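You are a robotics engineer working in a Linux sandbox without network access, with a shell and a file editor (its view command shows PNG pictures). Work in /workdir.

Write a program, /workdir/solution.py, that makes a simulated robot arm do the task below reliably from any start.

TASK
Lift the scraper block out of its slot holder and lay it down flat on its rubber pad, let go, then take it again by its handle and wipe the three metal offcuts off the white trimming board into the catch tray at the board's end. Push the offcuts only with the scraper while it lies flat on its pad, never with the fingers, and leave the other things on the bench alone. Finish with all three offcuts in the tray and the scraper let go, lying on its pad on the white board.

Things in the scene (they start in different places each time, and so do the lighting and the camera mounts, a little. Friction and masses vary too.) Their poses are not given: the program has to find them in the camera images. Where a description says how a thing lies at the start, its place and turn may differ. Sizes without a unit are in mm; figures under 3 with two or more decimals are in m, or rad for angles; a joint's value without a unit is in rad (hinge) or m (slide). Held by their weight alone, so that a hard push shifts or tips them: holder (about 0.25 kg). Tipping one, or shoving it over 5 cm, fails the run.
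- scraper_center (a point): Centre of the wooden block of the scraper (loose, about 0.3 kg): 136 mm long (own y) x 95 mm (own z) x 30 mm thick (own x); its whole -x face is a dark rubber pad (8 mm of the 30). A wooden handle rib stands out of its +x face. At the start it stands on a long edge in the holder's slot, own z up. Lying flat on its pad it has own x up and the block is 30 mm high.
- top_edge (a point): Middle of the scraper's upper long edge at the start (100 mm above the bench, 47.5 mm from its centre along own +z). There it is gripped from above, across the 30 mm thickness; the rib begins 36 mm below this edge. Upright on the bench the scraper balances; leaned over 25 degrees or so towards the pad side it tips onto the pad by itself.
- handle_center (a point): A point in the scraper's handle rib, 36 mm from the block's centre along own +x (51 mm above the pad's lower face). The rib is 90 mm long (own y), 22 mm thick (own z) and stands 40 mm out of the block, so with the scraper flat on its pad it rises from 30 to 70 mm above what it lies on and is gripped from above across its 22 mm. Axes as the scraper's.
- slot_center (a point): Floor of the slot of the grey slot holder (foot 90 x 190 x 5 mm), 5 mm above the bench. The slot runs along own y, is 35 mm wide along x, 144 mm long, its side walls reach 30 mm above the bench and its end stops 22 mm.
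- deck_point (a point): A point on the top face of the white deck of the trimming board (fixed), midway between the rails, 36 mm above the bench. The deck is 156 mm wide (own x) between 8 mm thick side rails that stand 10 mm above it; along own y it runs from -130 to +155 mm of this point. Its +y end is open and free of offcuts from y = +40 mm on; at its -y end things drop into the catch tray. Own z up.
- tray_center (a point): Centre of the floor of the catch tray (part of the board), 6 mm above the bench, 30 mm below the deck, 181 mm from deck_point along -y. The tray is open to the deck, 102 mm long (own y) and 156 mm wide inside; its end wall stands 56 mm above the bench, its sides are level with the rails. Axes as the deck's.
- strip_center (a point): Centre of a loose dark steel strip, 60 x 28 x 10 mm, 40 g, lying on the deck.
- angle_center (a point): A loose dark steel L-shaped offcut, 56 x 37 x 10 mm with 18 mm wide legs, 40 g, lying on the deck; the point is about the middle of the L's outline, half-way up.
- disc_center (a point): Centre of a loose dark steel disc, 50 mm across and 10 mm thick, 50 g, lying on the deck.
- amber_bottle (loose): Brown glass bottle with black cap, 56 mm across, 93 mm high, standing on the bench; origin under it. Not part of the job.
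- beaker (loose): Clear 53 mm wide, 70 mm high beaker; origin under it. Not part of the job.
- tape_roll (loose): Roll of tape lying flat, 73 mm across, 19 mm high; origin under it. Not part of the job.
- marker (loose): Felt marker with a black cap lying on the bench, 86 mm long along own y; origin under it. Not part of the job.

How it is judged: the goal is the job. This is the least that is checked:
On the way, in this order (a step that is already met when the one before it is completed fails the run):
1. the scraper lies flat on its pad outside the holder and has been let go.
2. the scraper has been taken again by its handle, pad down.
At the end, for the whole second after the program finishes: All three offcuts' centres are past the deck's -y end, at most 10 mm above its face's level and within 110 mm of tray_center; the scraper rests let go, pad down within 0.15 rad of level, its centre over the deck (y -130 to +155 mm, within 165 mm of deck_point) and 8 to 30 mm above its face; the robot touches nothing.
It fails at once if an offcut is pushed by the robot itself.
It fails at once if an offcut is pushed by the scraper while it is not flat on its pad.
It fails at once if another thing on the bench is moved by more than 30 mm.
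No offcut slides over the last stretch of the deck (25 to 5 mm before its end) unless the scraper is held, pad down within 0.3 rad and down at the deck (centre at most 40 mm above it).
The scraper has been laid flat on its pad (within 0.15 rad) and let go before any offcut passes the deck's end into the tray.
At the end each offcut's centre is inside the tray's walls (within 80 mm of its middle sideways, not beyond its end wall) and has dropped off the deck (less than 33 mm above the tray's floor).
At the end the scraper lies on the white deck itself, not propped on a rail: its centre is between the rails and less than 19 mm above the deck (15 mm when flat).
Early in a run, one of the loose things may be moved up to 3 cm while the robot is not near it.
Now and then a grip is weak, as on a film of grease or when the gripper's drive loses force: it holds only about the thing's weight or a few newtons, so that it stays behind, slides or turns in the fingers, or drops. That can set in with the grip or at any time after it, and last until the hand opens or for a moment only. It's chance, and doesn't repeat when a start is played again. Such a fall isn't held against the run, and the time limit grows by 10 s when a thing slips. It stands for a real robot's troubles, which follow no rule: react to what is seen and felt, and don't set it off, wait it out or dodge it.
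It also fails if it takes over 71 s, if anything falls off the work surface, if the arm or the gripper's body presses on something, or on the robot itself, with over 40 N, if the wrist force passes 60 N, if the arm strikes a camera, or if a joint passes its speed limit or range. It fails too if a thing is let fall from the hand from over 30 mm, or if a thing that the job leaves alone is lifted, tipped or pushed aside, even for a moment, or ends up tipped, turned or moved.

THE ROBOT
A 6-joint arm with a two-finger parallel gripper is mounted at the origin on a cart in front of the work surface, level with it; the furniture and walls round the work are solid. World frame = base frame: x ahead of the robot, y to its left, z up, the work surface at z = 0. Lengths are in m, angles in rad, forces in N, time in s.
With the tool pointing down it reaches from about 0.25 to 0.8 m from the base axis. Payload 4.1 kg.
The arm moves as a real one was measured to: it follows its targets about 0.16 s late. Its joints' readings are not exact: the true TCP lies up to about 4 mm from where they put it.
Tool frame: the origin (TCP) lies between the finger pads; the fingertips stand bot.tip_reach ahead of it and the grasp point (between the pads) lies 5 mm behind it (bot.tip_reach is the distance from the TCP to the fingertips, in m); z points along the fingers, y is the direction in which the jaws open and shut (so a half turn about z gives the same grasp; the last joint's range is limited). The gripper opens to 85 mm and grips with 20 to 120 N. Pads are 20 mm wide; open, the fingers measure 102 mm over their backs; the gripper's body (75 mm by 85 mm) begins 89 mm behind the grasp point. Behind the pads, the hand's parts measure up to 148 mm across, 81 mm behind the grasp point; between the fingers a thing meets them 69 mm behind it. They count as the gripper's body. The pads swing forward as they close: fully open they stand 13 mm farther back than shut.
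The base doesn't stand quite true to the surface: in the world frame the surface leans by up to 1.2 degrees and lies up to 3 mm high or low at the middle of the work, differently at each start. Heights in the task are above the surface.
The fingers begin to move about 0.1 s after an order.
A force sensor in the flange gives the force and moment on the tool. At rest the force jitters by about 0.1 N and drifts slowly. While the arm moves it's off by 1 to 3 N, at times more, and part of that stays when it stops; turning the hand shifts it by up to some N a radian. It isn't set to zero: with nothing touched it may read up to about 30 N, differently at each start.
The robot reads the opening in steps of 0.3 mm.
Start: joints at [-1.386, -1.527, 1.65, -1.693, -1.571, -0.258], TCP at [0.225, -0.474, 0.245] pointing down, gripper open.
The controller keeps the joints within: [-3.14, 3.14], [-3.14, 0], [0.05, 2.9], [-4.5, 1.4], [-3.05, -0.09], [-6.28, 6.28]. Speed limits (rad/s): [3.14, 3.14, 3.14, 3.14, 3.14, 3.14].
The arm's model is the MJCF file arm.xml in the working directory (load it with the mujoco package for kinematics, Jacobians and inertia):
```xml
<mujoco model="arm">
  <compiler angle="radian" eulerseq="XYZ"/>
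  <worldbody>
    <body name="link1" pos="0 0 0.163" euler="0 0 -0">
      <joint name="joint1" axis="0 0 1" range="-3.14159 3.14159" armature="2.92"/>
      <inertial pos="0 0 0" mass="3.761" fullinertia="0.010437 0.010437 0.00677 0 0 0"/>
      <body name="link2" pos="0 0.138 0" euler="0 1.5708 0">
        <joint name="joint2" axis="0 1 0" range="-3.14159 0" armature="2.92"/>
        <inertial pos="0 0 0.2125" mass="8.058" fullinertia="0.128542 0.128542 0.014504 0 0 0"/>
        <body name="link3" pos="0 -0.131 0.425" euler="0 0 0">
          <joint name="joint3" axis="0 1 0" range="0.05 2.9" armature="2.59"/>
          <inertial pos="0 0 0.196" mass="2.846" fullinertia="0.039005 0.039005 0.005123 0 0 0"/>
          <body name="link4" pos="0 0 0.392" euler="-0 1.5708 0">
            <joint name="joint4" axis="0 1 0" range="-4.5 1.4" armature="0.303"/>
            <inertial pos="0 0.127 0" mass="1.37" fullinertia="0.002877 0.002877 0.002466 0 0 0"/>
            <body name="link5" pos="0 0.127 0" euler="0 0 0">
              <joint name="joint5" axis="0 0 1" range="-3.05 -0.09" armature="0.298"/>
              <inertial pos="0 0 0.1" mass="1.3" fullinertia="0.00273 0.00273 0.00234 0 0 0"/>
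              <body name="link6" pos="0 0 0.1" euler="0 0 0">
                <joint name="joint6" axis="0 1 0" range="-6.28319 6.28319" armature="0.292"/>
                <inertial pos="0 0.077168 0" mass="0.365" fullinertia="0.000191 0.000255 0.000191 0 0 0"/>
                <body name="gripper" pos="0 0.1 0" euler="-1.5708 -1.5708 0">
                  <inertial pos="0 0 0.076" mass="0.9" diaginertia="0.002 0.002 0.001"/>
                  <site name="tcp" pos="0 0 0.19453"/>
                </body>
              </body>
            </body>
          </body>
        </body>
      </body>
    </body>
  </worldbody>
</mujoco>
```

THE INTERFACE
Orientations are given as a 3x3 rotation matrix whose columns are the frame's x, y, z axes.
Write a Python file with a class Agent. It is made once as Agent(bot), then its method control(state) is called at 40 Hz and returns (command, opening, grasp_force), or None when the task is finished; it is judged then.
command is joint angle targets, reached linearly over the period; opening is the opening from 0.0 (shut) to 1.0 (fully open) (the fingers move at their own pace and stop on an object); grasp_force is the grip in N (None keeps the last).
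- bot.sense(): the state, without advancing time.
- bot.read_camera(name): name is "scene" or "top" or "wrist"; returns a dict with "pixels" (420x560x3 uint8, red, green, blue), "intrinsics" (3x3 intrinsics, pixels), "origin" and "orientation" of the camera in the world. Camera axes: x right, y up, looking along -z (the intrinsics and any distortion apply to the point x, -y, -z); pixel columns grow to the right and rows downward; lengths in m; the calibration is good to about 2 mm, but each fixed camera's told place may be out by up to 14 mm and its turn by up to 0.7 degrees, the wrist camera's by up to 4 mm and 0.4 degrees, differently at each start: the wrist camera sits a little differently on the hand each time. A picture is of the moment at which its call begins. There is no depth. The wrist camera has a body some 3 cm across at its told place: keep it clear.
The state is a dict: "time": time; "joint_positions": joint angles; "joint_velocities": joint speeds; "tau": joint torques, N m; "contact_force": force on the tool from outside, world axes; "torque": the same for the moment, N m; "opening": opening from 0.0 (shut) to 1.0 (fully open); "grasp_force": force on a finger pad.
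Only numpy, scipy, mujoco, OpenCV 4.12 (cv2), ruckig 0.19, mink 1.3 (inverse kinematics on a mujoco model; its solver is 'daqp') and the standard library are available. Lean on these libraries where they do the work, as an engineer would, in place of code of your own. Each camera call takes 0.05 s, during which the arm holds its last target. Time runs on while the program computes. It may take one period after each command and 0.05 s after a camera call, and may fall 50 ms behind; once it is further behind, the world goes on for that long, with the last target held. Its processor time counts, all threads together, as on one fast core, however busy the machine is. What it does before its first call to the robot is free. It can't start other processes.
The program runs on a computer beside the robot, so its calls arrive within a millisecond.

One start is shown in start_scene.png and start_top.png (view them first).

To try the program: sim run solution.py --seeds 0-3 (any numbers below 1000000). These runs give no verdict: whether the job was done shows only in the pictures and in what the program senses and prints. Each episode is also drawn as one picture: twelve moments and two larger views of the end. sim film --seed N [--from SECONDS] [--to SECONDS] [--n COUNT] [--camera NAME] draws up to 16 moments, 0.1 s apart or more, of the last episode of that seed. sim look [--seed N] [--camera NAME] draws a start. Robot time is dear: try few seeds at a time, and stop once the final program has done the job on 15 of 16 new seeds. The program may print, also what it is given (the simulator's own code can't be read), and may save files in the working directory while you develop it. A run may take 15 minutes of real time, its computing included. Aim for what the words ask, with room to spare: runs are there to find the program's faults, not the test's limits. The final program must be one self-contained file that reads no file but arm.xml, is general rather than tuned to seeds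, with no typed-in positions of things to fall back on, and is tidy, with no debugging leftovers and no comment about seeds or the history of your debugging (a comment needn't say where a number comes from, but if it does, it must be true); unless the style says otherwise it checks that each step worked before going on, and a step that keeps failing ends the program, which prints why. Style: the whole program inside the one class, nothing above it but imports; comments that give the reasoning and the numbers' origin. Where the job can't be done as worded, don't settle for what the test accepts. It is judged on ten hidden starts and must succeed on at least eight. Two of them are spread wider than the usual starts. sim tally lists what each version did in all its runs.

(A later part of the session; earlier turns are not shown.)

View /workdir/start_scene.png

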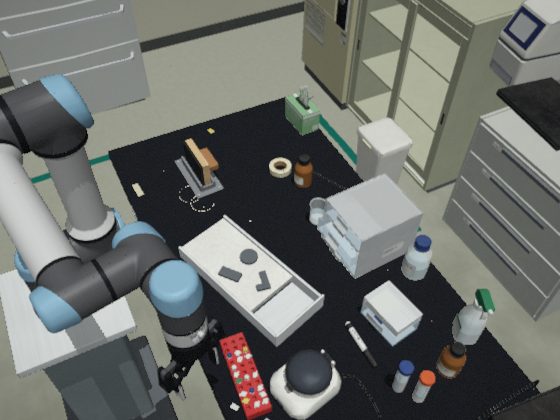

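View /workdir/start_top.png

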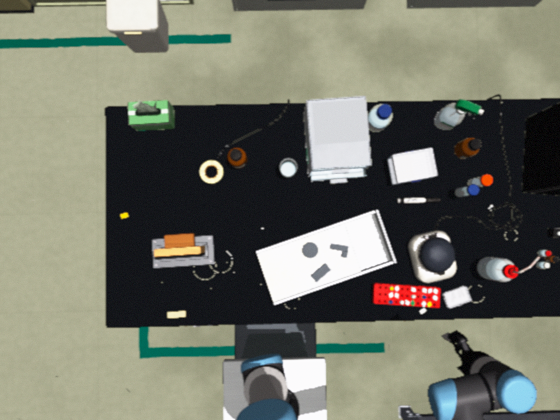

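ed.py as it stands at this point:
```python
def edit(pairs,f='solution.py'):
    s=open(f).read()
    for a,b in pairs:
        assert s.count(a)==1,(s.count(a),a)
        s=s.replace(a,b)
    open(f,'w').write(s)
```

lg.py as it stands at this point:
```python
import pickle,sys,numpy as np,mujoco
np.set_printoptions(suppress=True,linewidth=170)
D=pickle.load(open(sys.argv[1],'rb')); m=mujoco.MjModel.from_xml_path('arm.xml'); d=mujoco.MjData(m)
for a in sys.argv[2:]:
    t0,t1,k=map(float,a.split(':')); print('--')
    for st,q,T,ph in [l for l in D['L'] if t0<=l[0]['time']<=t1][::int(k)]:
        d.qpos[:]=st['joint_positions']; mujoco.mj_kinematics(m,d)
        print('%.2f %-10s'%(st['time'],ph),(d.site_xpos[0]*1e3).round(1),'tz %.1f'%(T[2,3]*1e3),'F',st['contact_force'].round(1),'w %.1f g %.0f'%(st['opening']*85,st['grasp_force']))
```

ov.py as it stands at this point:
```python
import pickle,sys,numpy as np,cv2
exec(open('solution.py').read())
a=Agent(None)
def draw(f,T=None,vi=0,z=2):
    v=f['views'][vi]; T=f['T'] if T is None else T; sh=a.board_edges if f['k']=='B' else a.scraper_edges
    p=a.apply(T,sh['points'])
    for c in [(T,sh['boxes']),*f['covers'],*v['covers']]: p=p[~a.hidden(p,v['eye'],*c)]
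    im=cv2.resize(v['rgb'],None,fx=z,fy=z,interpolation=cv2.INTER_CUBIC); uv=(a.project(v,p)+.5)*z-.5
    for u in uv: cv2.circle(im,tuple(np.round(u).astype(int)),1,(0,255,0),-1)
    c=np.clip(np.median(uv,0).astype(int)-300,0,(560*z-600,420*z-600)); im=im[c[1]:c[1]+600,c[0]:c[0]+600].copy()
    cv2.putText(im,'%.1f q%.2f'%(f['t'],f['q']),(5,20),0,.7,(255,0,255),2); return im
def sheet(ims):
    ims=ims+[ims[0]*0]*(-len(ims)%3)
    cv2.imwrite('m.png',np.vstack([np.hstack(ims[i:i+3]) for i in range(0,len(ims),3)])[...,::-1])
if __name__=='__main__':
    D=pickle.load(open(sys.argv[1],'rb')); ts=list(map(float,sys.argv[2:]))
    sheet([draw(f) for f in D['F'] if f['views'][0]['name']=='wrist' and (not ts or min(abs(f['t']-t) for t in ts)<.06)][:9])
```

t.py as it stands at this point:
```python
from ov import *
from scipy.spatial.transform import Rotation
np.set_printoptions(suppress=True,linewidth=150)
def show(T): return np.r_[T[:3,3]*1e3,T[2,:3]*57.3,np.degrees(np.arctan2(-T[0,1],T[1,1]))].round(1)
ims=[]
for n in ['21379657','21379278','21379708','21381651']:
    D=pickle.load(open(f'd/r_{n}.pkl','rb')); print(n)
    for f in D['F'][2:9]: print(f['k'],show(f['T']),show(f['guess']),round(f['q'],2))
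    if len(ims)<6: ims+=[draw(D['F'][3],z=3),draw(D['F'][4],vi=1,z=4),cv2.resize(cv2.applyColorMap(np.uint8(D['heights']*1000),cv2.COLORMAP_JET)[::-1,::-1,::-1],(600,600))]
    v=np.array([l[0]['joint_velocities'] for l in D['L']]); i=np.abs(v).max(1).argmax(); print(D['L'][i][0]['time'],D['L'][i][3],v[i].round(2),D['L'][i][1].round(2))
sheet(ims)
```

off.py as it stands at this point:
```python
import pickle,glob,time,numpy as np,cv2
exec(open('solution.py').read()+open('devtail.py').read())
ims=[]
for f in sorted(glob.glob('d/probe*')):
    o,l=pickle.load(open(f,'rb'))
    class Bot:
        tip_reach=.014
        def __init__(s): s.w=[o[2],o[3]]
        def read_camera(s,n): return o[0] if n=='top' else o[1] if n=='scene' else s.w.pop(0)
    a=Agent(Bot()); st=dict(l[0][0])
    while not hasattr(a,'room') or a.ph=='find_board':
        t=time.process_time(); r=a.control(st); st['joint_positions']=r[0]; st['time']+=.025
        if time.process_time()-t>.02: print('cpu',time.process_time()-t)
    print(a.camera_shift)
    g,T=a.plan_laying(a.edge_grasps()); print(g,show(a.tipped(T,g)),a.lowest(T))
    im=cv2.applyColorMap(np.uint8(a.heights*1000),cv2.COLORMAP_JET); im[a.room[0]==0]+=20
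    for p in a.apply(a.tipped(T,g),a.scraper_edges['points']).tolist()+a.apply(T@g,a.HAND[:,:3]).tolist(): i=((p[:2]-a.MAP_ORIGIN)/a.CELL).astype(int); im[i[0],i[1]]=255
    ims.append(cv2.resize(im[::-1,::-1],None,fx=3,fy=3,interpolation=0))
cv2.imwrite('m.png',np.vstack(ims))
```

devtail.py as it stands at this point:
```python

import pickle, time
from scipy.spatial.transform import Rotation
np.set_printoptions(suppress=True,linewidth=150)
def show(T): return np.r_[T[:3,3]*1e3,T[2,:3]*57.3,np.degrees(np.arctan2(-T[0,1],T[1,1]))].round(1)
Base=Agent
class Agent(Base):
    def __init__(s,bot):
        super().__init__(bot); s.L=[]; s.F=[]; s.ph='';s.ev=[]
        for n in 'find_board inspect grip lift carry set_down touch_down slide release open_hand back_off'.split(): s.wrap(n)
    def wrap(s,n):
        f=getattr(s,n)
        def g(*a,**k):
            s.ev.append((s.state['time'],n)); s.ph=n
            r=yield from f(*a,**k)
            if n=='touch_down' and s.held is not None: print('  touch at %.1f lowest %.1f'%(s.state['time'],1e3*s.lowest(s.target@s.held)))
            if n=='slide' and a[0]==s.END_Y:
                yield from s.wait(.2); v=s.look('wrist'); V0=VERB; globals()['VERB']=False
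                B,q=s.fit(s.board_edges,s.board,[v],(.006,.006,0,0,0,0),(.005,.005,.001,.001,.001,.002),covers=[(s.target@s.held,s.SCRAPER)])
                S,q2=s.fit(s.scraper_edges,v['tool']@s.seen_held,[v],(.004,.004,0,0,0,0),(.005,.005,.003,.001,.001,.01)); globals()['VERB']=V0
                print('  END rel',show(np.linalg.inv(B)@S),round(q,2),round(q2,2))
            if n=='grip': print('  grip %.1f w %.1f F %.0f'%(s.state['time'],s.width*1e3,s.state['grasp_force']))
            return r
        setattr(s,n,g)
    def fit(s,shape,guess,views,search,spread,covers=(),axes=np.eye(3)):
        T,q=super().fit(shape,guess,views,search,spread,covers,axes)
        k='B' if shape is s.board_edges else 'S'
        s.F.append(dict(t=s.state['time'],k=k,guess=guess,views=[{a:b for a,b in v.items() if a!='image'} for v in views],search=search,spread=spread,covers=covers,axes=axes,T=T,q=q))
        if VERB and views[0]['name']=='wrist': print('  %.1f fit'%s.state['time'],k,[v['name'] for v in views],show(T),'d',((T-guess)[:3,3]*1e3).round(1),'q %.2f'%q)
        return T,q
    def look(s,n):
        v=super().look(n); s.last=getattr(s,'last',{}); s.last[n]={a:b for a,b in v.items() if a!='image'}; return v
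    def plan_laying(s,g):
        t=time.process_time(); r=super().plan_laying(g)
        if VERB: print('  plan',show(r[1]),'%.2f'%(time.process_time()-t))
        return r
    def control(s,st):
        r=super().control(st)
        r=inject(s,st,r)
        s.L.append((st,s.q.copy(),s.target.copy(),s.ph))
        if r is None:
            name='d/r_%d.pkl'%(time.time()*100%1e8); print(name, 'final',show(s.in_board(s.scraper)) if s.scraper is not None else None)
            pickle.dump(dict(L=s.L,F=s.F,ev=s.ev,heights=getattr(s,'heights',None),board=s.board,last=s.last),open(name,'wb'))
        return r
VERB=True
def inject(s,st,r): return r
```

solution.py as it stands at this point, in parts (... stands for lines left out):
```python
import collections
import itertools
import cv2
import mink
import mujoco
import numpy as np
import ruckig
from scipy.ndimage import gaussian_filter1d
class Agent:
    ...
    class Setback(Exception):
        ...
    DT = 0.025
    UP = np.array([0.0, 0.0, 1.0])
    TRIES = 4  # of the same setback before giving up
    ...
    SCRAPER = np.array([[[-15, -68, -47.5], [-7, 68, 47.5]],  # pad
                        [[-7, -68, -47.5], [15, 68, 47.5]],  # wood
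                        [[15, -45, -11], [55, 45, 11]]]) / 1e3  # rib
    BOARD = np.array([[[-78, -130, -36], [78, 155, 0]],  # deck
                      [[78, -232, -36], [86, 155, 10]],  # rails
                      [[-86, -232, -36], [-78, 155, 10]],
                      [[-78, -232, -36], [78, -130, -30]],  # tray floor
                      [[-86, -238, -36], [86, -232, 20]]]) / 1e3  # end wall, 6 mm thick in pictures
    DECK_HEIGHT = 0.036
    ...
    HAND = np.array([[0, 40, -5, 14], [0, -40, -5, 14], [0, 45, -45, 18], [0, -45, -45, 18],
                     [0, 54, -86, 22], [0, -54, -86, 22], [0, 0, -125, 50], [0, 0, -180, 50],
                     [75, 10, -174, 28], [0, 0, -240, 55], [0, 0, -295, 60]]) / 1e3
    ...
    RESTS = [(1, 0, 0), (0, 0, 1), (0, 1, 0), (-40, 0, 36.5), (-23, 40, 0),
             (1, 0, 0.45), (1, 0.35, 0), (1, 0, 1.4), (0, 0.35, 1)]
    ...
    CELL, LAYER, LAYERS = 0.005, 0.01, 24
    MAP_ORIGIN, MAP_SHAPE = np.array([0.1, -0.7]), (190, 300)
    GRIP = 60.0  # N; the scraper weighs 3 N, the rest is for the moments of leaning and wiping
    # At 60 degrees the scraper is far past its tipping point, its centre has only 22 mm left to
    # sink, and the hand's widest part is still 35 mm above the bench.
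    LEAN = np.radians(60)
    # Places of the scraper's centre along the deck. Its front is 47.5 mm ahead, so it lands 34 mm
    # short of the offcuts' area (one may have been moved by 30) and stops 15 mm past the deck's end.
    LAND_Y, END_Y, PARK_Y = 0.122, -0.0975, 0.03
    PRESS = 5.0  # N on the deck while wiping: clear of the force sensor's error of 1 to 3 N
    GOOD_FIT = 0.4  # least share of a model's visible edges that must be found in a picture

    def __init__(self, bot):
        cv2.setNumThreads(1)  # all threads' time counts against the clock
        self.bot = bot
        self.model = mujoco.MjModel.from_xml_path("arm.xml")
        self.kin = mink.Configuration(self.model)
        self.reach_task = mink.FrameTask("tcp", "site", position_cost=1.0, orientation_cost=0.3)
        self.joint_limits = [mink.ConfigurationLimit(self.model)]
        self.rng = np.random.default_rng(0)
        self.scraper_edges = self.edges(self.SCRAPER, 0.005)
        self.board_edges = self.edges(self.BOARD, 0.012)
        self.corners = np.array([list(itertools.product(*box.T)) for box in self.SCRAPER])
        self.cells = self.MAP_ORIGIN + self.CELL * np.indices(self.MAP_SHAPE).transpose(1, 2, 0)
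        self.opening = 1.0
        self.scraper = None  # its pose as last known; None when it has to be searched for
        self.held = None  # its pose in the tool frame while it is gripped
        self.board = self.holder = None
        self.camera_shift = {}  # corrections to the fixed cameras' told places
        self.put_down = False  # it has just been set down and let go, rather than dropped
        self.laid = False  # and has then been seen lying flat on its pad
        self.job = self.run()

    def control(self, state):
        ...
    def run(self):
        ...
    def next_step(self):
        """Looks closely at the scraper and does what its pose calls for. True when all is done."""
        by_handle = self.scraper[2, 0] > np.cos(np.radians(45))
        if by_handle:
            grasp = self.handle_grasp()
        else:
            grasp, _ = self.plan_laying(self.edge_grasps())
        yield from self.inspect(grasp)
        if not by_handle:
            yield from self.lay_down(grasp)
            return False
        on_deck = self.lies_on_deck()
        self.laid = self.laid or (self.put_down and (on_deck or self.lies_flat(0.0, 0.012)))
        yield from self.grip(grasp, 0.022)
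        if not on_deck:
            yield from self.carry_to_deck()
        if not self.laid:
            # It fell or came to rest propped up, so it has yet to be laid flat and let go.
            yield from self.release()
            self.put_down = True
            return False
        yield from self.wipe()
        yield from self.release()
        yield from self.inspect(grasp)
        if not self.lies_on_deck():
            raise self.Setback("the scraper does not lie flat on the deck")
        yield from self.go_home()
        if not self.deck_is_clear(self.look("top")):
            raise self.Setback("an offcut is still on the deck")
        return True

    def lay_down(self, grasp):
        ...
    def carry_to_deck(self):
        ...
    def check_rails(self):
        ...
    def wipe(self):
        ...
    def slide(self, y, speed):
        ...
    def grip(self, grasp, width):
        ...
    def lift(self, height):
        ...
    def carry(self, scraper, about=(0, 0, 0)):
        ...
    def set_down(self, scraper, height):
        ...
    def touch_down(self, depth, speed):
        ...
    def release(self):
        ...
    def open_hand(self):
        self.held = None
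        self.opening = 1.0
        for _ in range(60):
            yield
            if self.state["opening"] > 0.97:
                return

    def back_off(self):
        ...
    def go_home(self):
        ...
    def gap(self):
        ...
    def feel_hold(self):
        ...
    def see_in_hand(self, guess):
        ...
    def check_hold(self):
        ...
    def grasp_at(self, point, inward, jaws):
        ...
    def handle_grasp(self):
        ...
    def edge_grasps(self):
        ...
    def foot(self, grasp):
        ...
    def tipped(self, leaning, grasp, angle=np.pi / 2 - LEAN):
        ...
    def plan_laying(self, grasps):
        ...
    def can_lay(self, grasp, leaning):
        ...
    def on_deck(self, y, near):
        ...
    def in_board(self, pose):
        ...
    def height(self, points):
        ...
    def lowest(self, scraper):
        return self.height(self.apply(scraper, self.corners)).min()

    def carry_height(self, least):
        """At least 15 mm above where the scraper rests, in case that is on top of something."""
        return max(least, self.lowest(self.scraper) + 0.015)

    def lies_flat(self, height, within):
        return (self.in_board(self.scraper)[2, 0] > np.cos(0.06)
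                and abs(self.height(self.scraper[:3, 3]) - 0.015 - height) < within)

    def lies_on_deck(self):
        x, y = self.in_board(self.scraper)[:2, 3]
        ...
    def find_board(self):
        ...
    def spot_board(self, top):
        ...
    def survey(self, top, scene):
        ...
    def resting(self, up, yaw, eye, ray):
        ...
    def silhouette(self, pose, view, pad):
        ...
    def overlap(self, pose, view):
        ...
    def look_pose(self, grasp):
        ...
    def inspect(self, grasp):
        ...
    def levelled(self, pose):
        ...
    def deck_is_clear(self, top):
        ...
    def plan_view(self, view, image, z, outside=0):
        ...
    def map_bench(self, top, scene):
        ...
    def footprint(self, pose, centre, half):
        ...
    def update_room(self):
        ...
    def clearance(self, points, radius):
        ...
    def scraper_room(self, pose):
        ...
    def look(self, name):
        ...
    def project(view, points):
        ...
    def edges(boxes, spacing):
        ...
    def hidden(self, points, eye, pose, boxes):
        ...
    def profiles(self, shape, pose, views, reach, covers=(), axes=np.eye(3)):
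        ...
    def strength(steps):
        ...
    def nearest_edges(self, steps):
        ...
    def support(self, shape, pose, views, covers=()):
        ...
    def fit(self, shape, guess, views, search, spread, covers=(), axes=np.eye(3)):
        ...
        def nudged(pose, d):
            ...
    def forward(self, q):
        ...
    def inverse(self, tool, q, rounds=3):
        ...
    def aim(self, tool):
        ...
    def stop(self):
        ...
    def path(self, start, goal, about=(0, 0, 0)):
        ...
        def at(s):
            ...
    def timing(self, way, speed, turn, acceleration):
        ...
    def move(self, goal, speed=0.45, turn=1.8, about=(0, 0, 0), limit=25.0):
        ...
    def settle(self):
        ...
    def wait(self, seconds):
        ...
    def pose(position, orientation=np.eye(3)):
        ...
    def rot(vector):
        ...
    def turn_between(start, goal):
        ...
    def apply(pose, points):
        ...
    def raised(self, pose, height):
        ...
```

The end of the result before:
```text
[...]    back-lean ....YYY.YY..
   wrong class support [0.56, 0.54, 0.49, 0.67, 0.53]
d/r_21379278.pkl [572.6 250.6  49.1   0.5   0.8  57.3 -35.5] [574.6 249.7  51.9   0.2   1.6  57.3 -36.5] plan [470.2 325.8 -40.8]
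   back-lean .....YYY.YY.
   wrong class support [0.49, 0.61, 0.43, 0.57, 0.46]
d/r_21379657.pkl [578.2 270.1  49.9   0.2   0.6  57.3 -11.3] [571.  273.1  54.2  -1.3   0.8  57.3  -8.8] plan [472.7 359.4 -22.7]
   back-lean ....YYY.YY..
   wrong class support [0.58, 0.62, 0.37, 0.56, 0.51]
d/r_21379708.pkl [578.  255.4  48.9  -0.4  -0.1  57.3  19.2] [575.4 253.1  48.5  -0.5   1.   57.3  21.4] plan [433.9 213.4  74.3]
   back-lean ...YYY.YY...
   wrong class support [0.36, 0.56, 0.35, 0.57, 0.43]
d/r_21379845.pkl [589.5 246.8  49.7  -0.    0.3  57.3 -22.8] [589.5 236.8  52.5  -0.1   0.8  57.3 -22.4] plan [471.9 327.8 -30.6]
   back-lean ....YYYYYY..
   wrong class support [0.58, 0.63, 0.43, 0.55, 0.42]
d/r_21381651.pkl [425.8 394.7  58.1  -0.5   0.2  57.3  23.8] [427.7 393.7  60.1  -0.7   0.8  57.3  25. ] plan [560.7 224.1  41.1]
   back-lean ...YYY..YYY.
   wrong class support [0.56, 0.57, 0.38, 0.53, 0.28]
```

```bash
cd /workdir; cat > t3.py <<'E'
import pickle,glob,time,numpy as np,cv2
exec(open('solution.py').read()+open('devtail.py').read()); VERB=False
class Bot: tip_reach=.014
def V(v): v=dict(v); v['image']=np.float32(v['rgb']); return v
for n in sorted(glob.glob('d/r_*'))[2:4]:
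    D=pickle.load(open(n,'rb')); a=Agent(Bot()); a.state=D['L'][0][0]; a.board=D['F'][2]['guess']; a.q=D['L'][0][1]; a.target=D['L'][0][2]
    top,scene=[V(v) for v in D['F'][4]['views']]; a.survey(top,scene)
    a.holder=a.scraper; S=a.scraper; print(n)
    for yaw in range(0,360,30):
        a.scraper=a.resting(a.RESTS[3],np.radians(yaw),np.r_[.5,.3,1],np.array([0,0,-1.])); r=[]
        for g in a.edge_grasps():
            q=a.q
            for tool in (a.look_pose(g),a.scraper@g):
                q=a.inverse(tool,q,30); wrist=np.array([a.kin.data.body(k).xpos for k in ('link4','link5')])
                r.append('%s e%.3f c%.2f h%.2f hc%.2f'%(q.round(1),abs(a.forward(q)-tool).max(),a.clearance(wrist,.07).min(),wrist[:,2].min(),a.clearance(a.apply(tool,a.HAND[4:,:3]),a.HAND[4:,3]).min()))
        try: a.plan_laying(a.edge_grasps()); ok='Y'
        except a.Setback: ok='.'
        print(yaw,ok,(-tool[:3,2]).round(1),r[1],'|',r[2])
E
OPENBLAS_NUM_THREADS=1 python t3.py
```

```text
d/r_21379657.pkl
0 . [ 0.7 -0.   0.7] [ 0.2 -0.7  0.9 -1.  -1.4 -1.4] e0.000 c0.43 h0.35 hc0.07 | [ 0.2 -0.3  0.1 -0.5 -1.4  1.7] e0.008 c0.43 h0.41 hc0.04
30 . [0.6 0.4 0.7] [ 0.4 -0.6  0.7 -0.9 -1.7  4.6] e0.000 c0.43 h0.35 hc0.11 | [ 0.4 -0.3  0.1 -0.5 -1.7  1.5] e0.041 c0.43 h0.42 hc0.09
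60 . [0.4 0.6 0.7] [ 0.5 -0.7  0.9 -1.  -2.   4.3] e0.000 c0.43 h0.34 hc0.20 | [ 0.6 -0.3  0.1 -0.5 -1.9  1.2] e0.007 c0.43 h0.41 hc0.18
90 Y [0.  0.7 0.7] [ 0.6 -0.9  1.3 -1.4 -2.2  4. ] e0.000 c0.43 h0.33 hc0.25 | [ 0.7 -0.8  0.9 -1.1 -2.2  0.9] e0.000 c0.43 h0.40 hc0.29
120 Y [-0.4  0.6  0.7] [ 0.7 -1.1  1.7 -2.  -2.4  3.4] e0.000 c0.41 h0.29 hc0.28 | [ 0.8 -1.1  1.5 -1.7 -2.4  0.4] e0.000 c0.43 h0.37 hc0.41
150 Y [-0.6  0.4  0.7] [ 0.7 -1.2  2.1 -2.9 -2.3  2.6] e0.000 c0.40 h0.24 hc0.28 | [ 0.8 -1.3  2.1 -2.5 -2.4 -0.3] e0.000 c0.43 h0.32 hc0.44
180 Y [-0.7  0.   0.7] [ 0.5 -1.2  2.4 -3.5 -1.9  1.9] e0.000 c0.39 h0.20 hc0.28 | [ 0.6 -1.5  2.5 -3.2 -2.  -1.1] e0.000 c0.43 h0.27 hc0.41
210 Y [-0.6 -0.4  0.7] [ 0.2 -1.3  2.5 -3.6 -1.3  1.3] e0.000 c0.33 h0.20 hc0.24 | [ 0.  -1.7  2.7 -3.3 -1.2  4.4] e0.000 c0.36 h0.27 hc0.36
240 Y [-0.4 -0.6  0.7] [-0.1 -1.4  2.4 -3.1 -0.8  0.6] e0.000 c0.27 h0.23 hc0.20 | [-0.3 -1.7  2.5 -2.5 -0.8  3.5] e0.000 c0.43 h0.32 hc0.26
270 Y [-0.  -0.7  0.7] [-0.1 -1.3  2.1 -2.2 -0.8 -0.2] e0.000 c0.25 h0.29 hc0.13 | [-0.3 -1.4  2.  -1.8 -0.8  2.7] e0.000 c0.43 h0.37 hc0.16
300 Y [ 0.4 -0.6  0.7] [-0.1 -1.1  1.7 -1.6 -0.9 -0.8] e0.000 c0.43 h0.33 hc0.06 | [-0.2 -1.1  1.5 -1.3 -1.   2.3] e0.000 c0.43 h0.40 hc0.08
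330 Y [ 0.6 -0.4  0.7] [ 0.1 -0.9  1.2 -1.2 -1.1 -1.1] e0.000 c0.43 h0.34 hc0.05 | [ 0.  -0.8  0.9 -0.9 -1.2  2. ] e0.000 c0.43 h0.41 hc0.13
d/r_21379708.pkl
0 . [ 0.7 -0.   0.7] [ 0.2 -0.7  0.9 -1.  -1.4 -1.4] e0.000 c0.43 h0.35 hc0.05 | [ 0.2 -0.3  0.1 -0.5 -1.4  1.7] e0.008 c0.43 h0.41 hc0.07
30 . [0.6 0.4 0.7] [ 0.4 -0.6  0.7 -0.9 -1.7  4.6] e0.000 c0.43 h0.35 hc0.09 | [ 0.4 -0.3  0.1 -0.5 -1.7  1.5] e0.041 c0.43 h0.42 hc0.10
60 . [0.4 0.6 0.7] [ 0.5 -0.7  0.9 -1.  -2.   4.3] e0.000 c0.43 h0.34 hc0.19 | [ 0.6 -0.3  0.1 -0.5 -1.9  1.2] e0.007 c0.43 h0.41 hc0.16
90 Y [0.  0.7 0.7] [ 0.6 -0.9  1.3 -1.4 -2.2  4. ] e0.000 c0.43 h0.33 hc0.30 | [ 0.7 -0.8  0.9 -1.1 -2.2  0.9] e0.000 c0.43 h0.40 hc0.27
120 Y [-0.4  0.6  0.7] [ 0.7 -1.1  1.7 -2.  -2.4  3.4] e0.000 c0.39 h0.29 hc0.32 | [ 0.8 -1.1  1.5 -1.7 -2.4  0.4] e0.000 c0.43 h0.37 hc0.39
150 Y [-0.6  0.4  0.7] [ 0.7 -1.2  2.1 -2.9 -2.3  2.6] e0.000 c0.38 h0.24 hc0.32 | [ 0.8 -1.3  2.1 -2.5 -2.4 -0.3] e0.000 c0.43 h0.32 hc0.43
180 Y [-0.7  0.   0.7] [ 0.5 -1.2  2.4 -3.5 -1.9  1.9] e0.000 c0.39 h0.20 hc0.31 | [ 0.6 -1.5  2.5 -3.2 -2.  -1.1] e0.000 c0.43 h0.27 hc0.41
210 Y [-0.6 -0.4  0.7] [ 0.2 -1.3  2.5 -3.6 -1.3  1.3] e0.000 c0.32 h0.20 hc0.29 | [ 0.  -1.7  2.7 -3.3 -1.2  4.4] e0.000 c0.34 h0.27 hc0.36
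240 Y [-0.4 -0.6  0.7] [-0.1 -1.4  2.4 -3.1 -0.8  0.6] e0.000 c0.26 h0.23 hc0.21 | [-0.3 -1.7  2.5 -2.5 -0.8  3.5] e0.000 c0.27 h0.32 hc0.27
270 Y [-0.  -0.7  0.7] [-0.1 -1.3  2.1 -2.2 -0.8 -0.2] e0.000 c0.25 h0.29 hc0.12 | [-0.3 -1.4  2.  -1.8 -0.8  2.7] e0.000 c0.43 h0.37 hc0.18
300 Y [ 0.4 -0.6  0.7] [-0.1 -1.1  1.7 -1.6 -0.9 -0.8] e0.000 c0.43 h0.33 hc0.08 | [-0.2 -1.1  1.5 -1.3 -1.   2.3] e0.000 c0.43 h0.40 hc0.10
330 Y [ 0.6 -0.4  0.7] [ 0.1 -0.9  1.2 -1.2 -1.1 -1.1] e0.000 c0.43 h0.34 hc0.08 | [ 0.  -0.8  0.9 -0.9 -1.2  2. ] e0.000 c0.43 h0.41 hc0.09
```

```bash
cd /workdir; python - <<'E'
from ed import edit
edit([
('''            self.held = None
            self.stop()
''','''            self.held = None
            if not self.handle_is_up():
                self.scraper = None  # from its edge it may have toppled any way
            self.stop()
'''),
('''        by_handle = self.scraper[2, 0] > np.cos(np.radians(45))
''','''        by_handle = self.handle_is_up()
'''),
('''    def lies_flat(self''','''    def handle_is_up(self):
        return self.scraper is not None and self.scraper[2, 0] > np.cos(np.radians(45))

    def lies_flat(self'''),
('GOOD_FIT = 0.4 ','GOOD_FIT = 0.45 '),
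])
edit([("            if n=='slide' and a[0]==s.END_Y:","            if n=='slide' and a[0]==s.END_Y and False:")],'devtail.py')
E
mk(){ cat solution.py devtail.py > $1; cat >> $1 <<E
def inject(s,st,r):
    # recovery test: let go of the scraper once, unknown to the program
    ts=[t for t,n in s.ev if n=='$2']
    if r is not None and len(ts)>$3 and $4<st['time']-ts[$3]<$4+.4: return r[0],(s.width+.016)/.085,r[2]
    return r
E
}
mk drop1.py carry 0 0.35; mk drop2.py carry 0 0.65; mk drop3.py carry 2 1.05
sim run drop1.py --seeds 7; sim run drop2.py --seeds 8; sim run drop3.py --seeds 9
```

```text
seed 7: ran (20.81 s, 1.28 s of it while the program computed)
  peaks (forces smoothed over 0.04 s; joint_speed as a share of its limit): {'wrist_N': 51.91, 'joint_speed': 0.6}
  printed:
      2.3 fit B ['wrist'] [565.2  20.9  38.3   0.2   0.6  57.3  -9.8] d [-7.   5.   2.3] q 0.74
      2.3 fit B ['wrist'] [550.7 -63.8  37.6  -0.1  -0.3  57.3 170.2] d [-7.1  2.1  1.6] q 0.60
      plan [665.5 280.9  42.   49.6   0.6  28.7 -39.8] 0.02
      4.5 fit S ['wrist'] [478.3 367.2  57.3   0.3   0.7  57.3 -16.4] d [-2.9 -2.5  1.3] q 0.79
      4.5 fit S ['wrist'] [478.4 367.1  57.    0.5   0.9  57.3 -16.4] d [ 0.1 -0.1 -0.3] q 0.79
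      plan [665.5 280.9  42.   49.6   0.6  28.7 -39.8] 0.02
      6.4 fit S ['wrist'] [477.3 367.8  59.5   0.3   0.7  57.3 -16.4] d [-1.4  0.6  1.8] q 0.75
      grip 6.4 w 26.8 F 60
      7.4 fit S ['wrist'] [476.7 367.8  96.6   0.2   0.7  57.3 -16.3] d [ 0.  0. -0.] q 0.74
    8.4 s: the scraper slipped out of the hand
    13.1 s: the scraper was not found
    14.9 s: the scraper was not found
    16.7 s: the scraper was not found
    18.5 s: the scraper was not found
    Giving up after 4 tries: the scraper was not found
    d/r_21403642.pkl final None
seed 7 drawn, picture: /workdir/pics/film_9_7.png
1 run
seed 8: ran (38.08 s, 0.92 s of it while the program computed)
  peaks (forces smoothed over 0.04 s; joint_speed as a share of its limit): {'wrist_N': 11.67, 'joint_speed': 0.69}
  printed:
      2.2 fit B ['wrist'] [538.7 -24.1  37.   -0.2  -0.2  57.3  12.3] d [-4.1 10.   1. ] q 0.81
      2.2 fit B ['wrist'] [ 556.5 -108.5   35.6    0.    -0.    57.3 -167.9] d [-0.8  7.3 -0.4] q 0.60
      plan [433.  186.6  37.1  49.7  -0.2  28.5 -77.7] 0.03
      4.5 fit S ['wrist'] [564.5 269.6  50.6  -0.8  -0.2  57.3  24.4] d [-3.7 -5.8  2. ] q 0.84
      4.5 fit S ['wrist'] [564.5 269.7  51.4  -0.8  -0.3  57.3  24.4] d [0.1 0.1 0.7] q 0.84
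      plan [433.  186.6  37.1  49.7  -0.2  28.5 -77.7] 0.02
      6.4 fit S ['wrist'] [563.2 269.4  53.1  -0.2  -0.3  57.3  24.4] d [-1.6 -0.4  1.9] q 0.81
      grip 6.4 w 26.8 F 61
      7.4 fit S ['wrist'] [562.6 269.1  91.2  -0.3  -0.3  57.3  24.4] d [ 0. -0.  0.] q 0.82
    8.7 s: the scraper slipped out of the hand
      16.2 fit S ['wrist'] [461.5 255.1  16.4  57.1   4.   -1.2 -12.4] d [ 0.4 -2.  -0.2] q 0.73
      16.2 fit S ['wrist'] [461.8 255.1  16.7  57.2   2.9  -1.5 -12.4] d [0.2 0.  0.3] q 0.73
      18.1 fit S ['wrist'] [462.7 254.5  17.7  57.3   1.9  -1.2 -12.5] d [ 1.1 -0.7  1. ] q 0.69
      grip 18.1 w 19.3 F 61
      19.3 fit S ['wrist'] [462.5 254.4  79.3  57.3   1.6  -1.1 -12.6] d [ 0.1  0.  -0.3] q 0.65
      21.1 fit S ['wrist'] [512.2  93.7  73.9  57.2  -3.1  -0.1 -77.9] d [-0.3 -0.2 -0.3] q 0.65
      21.1 fit B ['wrist'] [543.3 -25.5  37.1  -0.2  -0.2  57.3  12.3] d [ 4.6 -1.4  0.1] q 0.72
      touch at 22.8 lowest 36.5
      24.5 fit S ['wrist'] [516.8  92.3  51.   57.3  -0.1  -0.2 -77.7] d [-0.3 -1.5 -1.2] q 0.78
      24.5 fit S ['wrist'] [516.8  92.3  51.1  57.3   0.7  -0.2 -77.7] d [-0.  -0.   0.1] q 0.77
      26.5 fit S ['wrist'] [516.5  91.1  51.6  57.3   1.4  -0.2 -77.7] d [-0.4 -1.6  0.2] q 0.73
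      grip 26.5 w 19.3 F 60
      26.5 fit S ['wrist'] [516.5  91.1  51.6  57.3   1.4  -0.2 -77.7] d [ 0. -0. -0.] q 0.73
      26.5 fit B ['wrist'] [543.1 -25.7  37.2  -0.2  -0.2  57.3  12.3] d [-0.2 -0.2  0.1] q 0.75
      26.8 fit S ['wrist'] [516.6  91.1  51.7  57.3   1.4  -0.2 -77.7] d [ 0. -0.  0.] q 0.72
      26.8 fit B ['wrist'] [543.2 -25.7  37.3  -0.2  -0.2  57.3  12.3] d [0.  0.  0.1] q 0.75
      28.9 fit S ['wrist'] [539.8 -12.9  51.8  57.3   1.4  -0.2 -77.7] d [-0.   0.1  0. ] q 0.73
      28.9 fit B ['wrist'] [542.2 -25.7  37.3  -0.2  -0.2  57.3  12.3] d [-1. -0.  0.] q 0.71
      34.5 fit S ['wrist'] [535.7   2.2  53.7  57.3   0.1  -0.2 -77.9] d [-0.1 -1.5  2.2] q 0.75
      34.5 fit S ['wrist'] [535.6   2.1  53.3  57.3   1.7  -0.2 -77.9] d [-0.1 -0.  -0.3] q 0.74
    Done: the deck is clear and the scraper lies on it.
    d/r_21407977.pkl final [ -0.4  28.6  16.4  57.3   0.    0.  -90.2]
seed 8 drawn, picture: /workdir/pics/film_10_8.png
1 run
seed 9: ran (44.0 s, 0.9 s of it while the program computed)
  peaks (forces smoothed over 0.04 s; joint_speed as a share of its limit): {'wrist_N': 12.33, 'joint_speed': 0.7}
  printed:
      2.2 fit B ['wrist'] [563.8 -54.4  38.3   0.1  -0.2  57.3  12. ] d [-14.   -5.3   2.3] q 0.77
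      2.2 fit B ['wrist'] [ 581.8 -139.1   38.7   -0.3    0.1   57.3 -168. ] d [-10.4  -8.2   2.7] q 0.57
      plan [471.6 357.5  37.5  49.7  -0.1  28.5 -33. ] 0.02
      4.2 fit S ['wrist'] [545.8 225.8  47.8  -0.3  -0.2  57.3 -17.2] d [-6.4 -4.  -3.8] q 0.67
      4.2 fit S ['wrist'] [545.4 226.   49.2  -1.2  -0.4  57.3 -17.2] d [-0.5  0.2  1.3] q 0.72
      plan [458.1 360.8  37.4  49.7  -0.1  28.5 -18. ] 0.02
      6.1 fit S ['wrist'] [546.4 224.1  47.3   0.2  -2.3  57.3 -17.1] d [ 0.4 -1.7 -0.9] q 0.68
      grip 6.1 w 26.8 F 61
      7.2 fit S ['wrist'] [546.3 225.2  90.2   0.1  -0.4  57.3 -17.2] d [ 0.3  1.2 -0.1] q 0.70
      8.5 fit S ['wrist'] [461.7 356.7  80.3  48.8  -0.7  30.1 -18.3] d [0.5 0.9 0.1] q 0.59
      touch at 10.9 lowest -1.4
      13.8 fit S ['wrist'] [442.1 367.1  13.7  57.3  -0.3   0.1 -17.7] d [-2.9  2.1 -2. ] q 0.86
      13.8 fit S ['wrist'] [442.1 367.2  13.3  57.3  -1.    0.3 -17.7] d [-0.1  0.1 -0.4] q 0.86
      15.7 fit S ['wrist'] [442.5 366.4  14.4  57.3  -2.1  -0.  -17.7] d [ 0.5 -1.   0.4] q 0.76
      grip 15.7 w 19.3 F 60
      18.4 fit S ['wrist'] [442.7 366.  253.8  57.3  -2.2   0.  -17.7] d [ 0.2 -0.   0.5] q 0.77
    20.2 s: the scraper slipped out of the hand
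      26.6 fit S ['wrist'] [503.9 139.1  43.2  54.4  17.8   2.7 114.3] d [-10.8  -0.6   1.4] q 0.46
      26.6 fit S ['wrist'] [506.8 139.6  46.4  57.    4.8   3.8 115.2] d [2.9 0.5 3.2] q 0.68
      28.6 fit S ['wrist'] [506.5 140.4  46.4  57.1   2.7   3.9 115.4] d [-0.5  1.  -0.4] q 0.72
      grip 28.6 w 19.3 F 61
      29.6 fit S ['wrist'] [506.1 140.6  82.1  57.1   2.7   3.9 115.4] d [ 0.1 -0.  -0.1] q 0.72
      30.8 fit S ['wrist'] [537.7  66.1  74.2  57.3  -2.    0.3 102. ] d [-0.2 -0.1 -0.1] q 0.65
      30.8 fit B ['wrist'] [563.1 -51.8  38.3   0.1  -0.2  57.3  12. ] d [-0.7  2.6  0. ] q 0.76
      touch at 32.4 lowest 37.3
      32.4 fit S ['wrist'] [537.1  68.7  53.9  57.3  -1.9   0.3 102.1] d [-0.6 -0.1  0.2] q 0.63
      32.4 fit B ['wrist'] [563.  -51.6  38.4   0.1  -0.2  57.3  12. ] d [-0.   0.2  0.1] q 0.78
      32.7 fit S ['wrist'] [537.1  68.7  54.   57.3  -2.    0.3 102.1] d [-0.4 -0.1  0.1] q 0.66
      32.7 fit B ['wrist'] [563.  -51.6  38.5   0.1  -0.2  57.3  12. ] d [-0.1 -0.   0.1] q 0.78
      34.9 fit S ['wrist'] [559.3 -35.6  55.   57.2  -3.4   0.2 102.1] d [-0.4  0.2  0.8] q 0.55
      34.9 fit B ['wrist'] [561.8 -52.4  38.3   0.1  -0.2  57.3  12. ] d [-1.2 -0.8 -0.2] q 0.69
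      40.4 fit S ['wrist'] [553.  -22.7  51.9  57.3  -0.2   0.4 102.2] d [-2.5  0.3 -0.1] q 0.75
      40.4 fit S ['wrist'] [553.  -22.8  51.8  57.3  -0.3   0.6 102.2] d [ 0.  -0.1 -0. ] q 0.76
    Done: the deck is clear and the scraper lies on it.
    d/r_21412199.pkl final [-2.4 30.8 13.7 57.3 -0.   0.  90.2]
seed 9 drawn, picture: /workdir/pics/film_11_9.png
1 run
```

```bash
cd /workdir; sim film --seed 7 --from 7.4 --to 10.4 --n 12; python lg.py d/r_21403642.pkl 7.4:10.5:3; cat > t.py <<'E'
from ov import *
np.set_printoptions(suppress=True,linewidth=150)
def show(T): return np.r_[T[:3,3]*1e3,T[2,:3]*57.3,np.degrees(np.arctan2(-T[0,1],T[1,1]))].round(1)
ims=[]
hm=lambda D:cv2.resize(cv2.applyColorMap(np.uint8(D['heights']*1000),cv2.COLORMAP_JET)[::-1,::-1,::-1],(600,380))
D=pickle.load(open('d/r_21403642.pkl','rb')); 
for f in D['F'][-5:]: print(f['k'],show(f['T']),show(f['guess']),round(f['q'],2))
ims+=[draw(D['F'][-5],z=4),draw(D['F'][-5],vi=1,z=4),np.pad(hm(D),((0,220),(0,0),(0,0)))]
D=pickle.load(open('d/r_21412199.pkl','rb')); 
F=[f for f in D['F'] if len(f['views'])==2]
for f in F: print(f['k'],show(f['T']),show(f['guess']),round(f['q'],2))
ims+=[draw(F[0],z=4),draw(F[5],z=4),draw(F[5],vi=1,z=4)]
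ims+=[draw(f) for f in D['F'] if f['k']=='S' and abs(f['t']-26.6)<.1 or abs(f['t']-34.9)<.1 and f['k']=='S']
sheet(ims)
E
python t.py
```

View /workdir/m.png

```text
picture: /workdir/pics/part_0_7.png
--
7.45 carry      [477.9 366.8 132.6] tz 133.0 F [-1.2 -7.  -2.1] w 26.8 g 59
7.53 carry      [477.9 366.8 132.7] tz 133.2 F [-1.3 -6.5 -2.2] w 26.8 g 59
7.60 carry      [478.2 366.6 132.7] tz 133.5 F [-1.1 -6.2 -2. ] w 26.8 g 59
7.67 carry      [479.6 365.6 132.8] tz 134.0 F [-0.7 -6.  -2.7] w 26.8 g 59
7.75 carry      [483.1 363.4 133.1] tz 134.3 F [-1.2 -6.5 -3.6] w 26.8 g 59
7.83 carry      [489.  359.8 133.3] tz 134.2 F [-1.4 -6.9 -3.8] w 26.8 g 59
7.90 carry      [497.6 354.8 133.3] tz 133.3 F [-1.6 -6.6  0.3] w 32.6 g 0
7.97 carry      [508.5 349.  133.1] tz 131.8 F [ 2.6 -6.3  2.1] w 42.2 g 1
8.05 carry      [520.5 342.9 132.1] tz 129.5 F [-3.  -6.3  1.2] w 42.9 g 0
8.12 carry      [533.4 337.  130.7] tz 126.6 F [-2.5 -6.   0.5] w 42.9 g 0
8.20 carry      [546.9 331.3 128.7] tz 123.0 F [-2.  -6.5 -1.1] w 42.9 g 0
8.28 carry      [561.  326.  126.2] tz 118.8 F [-1.7 -7.  -0.4] w 36.8 g 0
8.35 carry      [575.6 320.9 123. ] tz 114.3 F [-0.1 -7.3 -3.1] w 25.8 g 0
8.43 back_off   [590.7 316.1 119.3] tz 120.6 F [-2.5 -5.1 -1.2] w 14.5 g 0
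8.50 back_off   [595.  314.6 114.7] tz 120.6 F [-1.  -5.8 -4.4] w 3.2 g 0
8.57 back_off   [590.9 316.2 117.7] tz 120.6 F [-1.4 -6.3  0.3] w 0.0 g 0
8.65 back_off   [588.1 317.  120. ] tz 120.6 F [-1.3 -6.3 -0.5] w 0.0 g 0
8.72 back_off   [586.7 317.4 120.6] tz 120.6 F [-0.8 -6.6 -0.8] w 0.0 g 0
8.80 back_off   [586.1 317.6 120.7] tz 120.6 F [-1.4 -6.5 -1.3] w 0.0 g 0
8.88 back_off   [585.8 317.6 120.7] tz 120.6 F [-1.  -6.5 -1.2] w 0.0 g 0
8.95 open_hand  [585.7 317.7 120.7] tz 120.6 F [-1.2 -6.6 -1.2] w 0.0 g 0
9.03 open_hand  [585.7 317.7 120.6] tz 120.6 F [-1.2 -6.  -1.3] w 0.0 g 0
9.10 open_hand  [585.7 317.7 120.6] tz 120.6 F [-1.  -6.3 -1.7] w 5.8 g 0
9.18 open_hand  [585.7 317.7 120.6] tz 120.6 F [-1.4 -6.3 -1.5] w 17.1 g 0
9.25 open_hand  [586.1 317.5 121.4] tz 120.6 F [ 1.4 -9.5  9.2] w 28.1 g 6
9.32 open_hand  [587.  317.2 123.3] tz 120.6 F [  4.2 -11.9  20.5] w 39.3 g 11
9.40 open_hand  [587.8 316.9 125. ] tz 120.6 F [  5.2 -13.4  30. ] w 50.6 g 16
9.47 open_hand  [588.5 316.7 126.4] tz 120.6 F [  6.5 -14.8  37.7] w 61.6 g 19
9.55 open_hand  [588.9 316.6 127.4] tz 120.6 F [  8.  -14.8  43. ] w 72.9 g 22
9.62 open_hand  [589.2 316.5 128. ] tz 120.6 F [  8.6 -18.   56.8] w 83.8 g 29
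9.70 open_hand  [589.3 316.7 128.7] tz 121.2 F [  3.5 -16.3  50.6] w 84.5 g 21
9.78 open_hand  [589.1 316.8 128.8] tz 123.7 F [  5.2 -16.3  47.7] w 84.5 g 21
9.85 open_hand  [588.4 317.  129.1] tz 128.7 F [ 11.3 -16.2  38.9] w 84.5 g 20
9.93 open_hand  [586.  318.4 129.8] tz 135.2 F [  8.  -13.1  24.7] w 84.8 g 13
10.00 open_hand  [581.4 320.7 131.1] tz 141.9 F [ 2.6 -7.6  4.8] w 84.8 g 3
10.07 open_hand  [575.9 323.8 134.2] tz 147.0 F [-2.4 -6.4 -2.4] w 85.1 g 0
10.15 open_hand  [571.4 326.7 139.8] tz 149.8 F [-1.8 -7.  -1.7] w 85.1 g 0
10.22 open_hand  [567.7 329.2 144.8] tz 150.5 F [-1.7 -4.9 -1.5] w 85.1 g 0
10.30 open_hand  [565.2 330.7 148. ] tz 150.5 F [-1.6 -5.9 -0.3] w 85.1 g 0
10.38 open_hand  [564.  331.4 149.6] tz 152.3 F [-2.2 -6.7 -0.8] w 85.1 g 0
10.45 open_hand  [563.5 331.7 150.5] tz 159.8 F [-1.4 -6.2 -1.1] w 85.1 g 0
S [520.2 361.1  55.4   2.4  -2.2  57.2 -37.6] [540.  356.3  55.3   0.    0.   57.3 -30. ] 0.23
S [562.9 342.2  75.7   1.2  57.3  -1.4 -57.7] [574.1 330.8  75.7   0.   57.3   0.  150. ] 0.26
S [558.7 347.9  75.   -1.8  18.3  54.3 -16. ] [539.5 351.   75.    0.   18.9  54.1 -30. ] 0.32
S [564.9 340.5  55.4  -2.6  -1.   57.2 163.5] [576.6 341.2  55.3   0.    0.   57.3 165. ] 0.31
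S [565.4 340.4  55.4  -3.5  -0.9  57.2 163.7] [577.3 346.3  55.3   0.    0.   57.3 180. ] 0.36
S [551.6 230.1  51.6  -1.2   0.7  57.3 -20.2] [552.2 227.   51.4   0.    0.   57.3 -15. ] 0.6
S [548.  224.6  71.1   1.5  17.9  54.4 -18.9] [551.7 223.7  71.2   0.   18.9  54.1 -15. ] 0.54
S [552.2 229.8  51.6   0.2   0.6  57.3 -21. ] [554.2 231.8  51.4   0.    0.   57.3 -30. ] 0.58
S [550.9 226.4  71.1  -2.3  19.   54.  -21.3] [553.7 228.5  71.2   0.   18.9  54.1 -30. ] 0.55
S [542.6 210.4  71.8   1.   57.2  -3.4 144.8] [553.7 228.4  71.9   0.   57.3   0.  -30. ] 0.58
S [516.1 140.3  41.   55.1  15.7  -2.2 -65.6] [518.5 140.6  40.7  54.1  18.9   0.  -70.7] 0.5
S [511.6 144.6  38.4  54.1  -0.3  19.  -67.8] [511.9 144.1  37.2  52.3   0.   23.5 -60. ] 0.43
S [515.  151.4  37.5  53.3   4.6  20.4 -72.9] [513.2 144.7  37.2  52.3   0.   23.5 -75. ] 0.47
S [515.2 137.8  37.   53.8  -1.6  19.7 115.4] [517.1 135.1  37.2  52.3   0.   23.5 120. ] 0.49
S [514.7 139.7  41.8  54.4  17.8   2.5 116.7] [510.7 137.9  40.7  54.1  18.9   0.  109.3] 0.52
```

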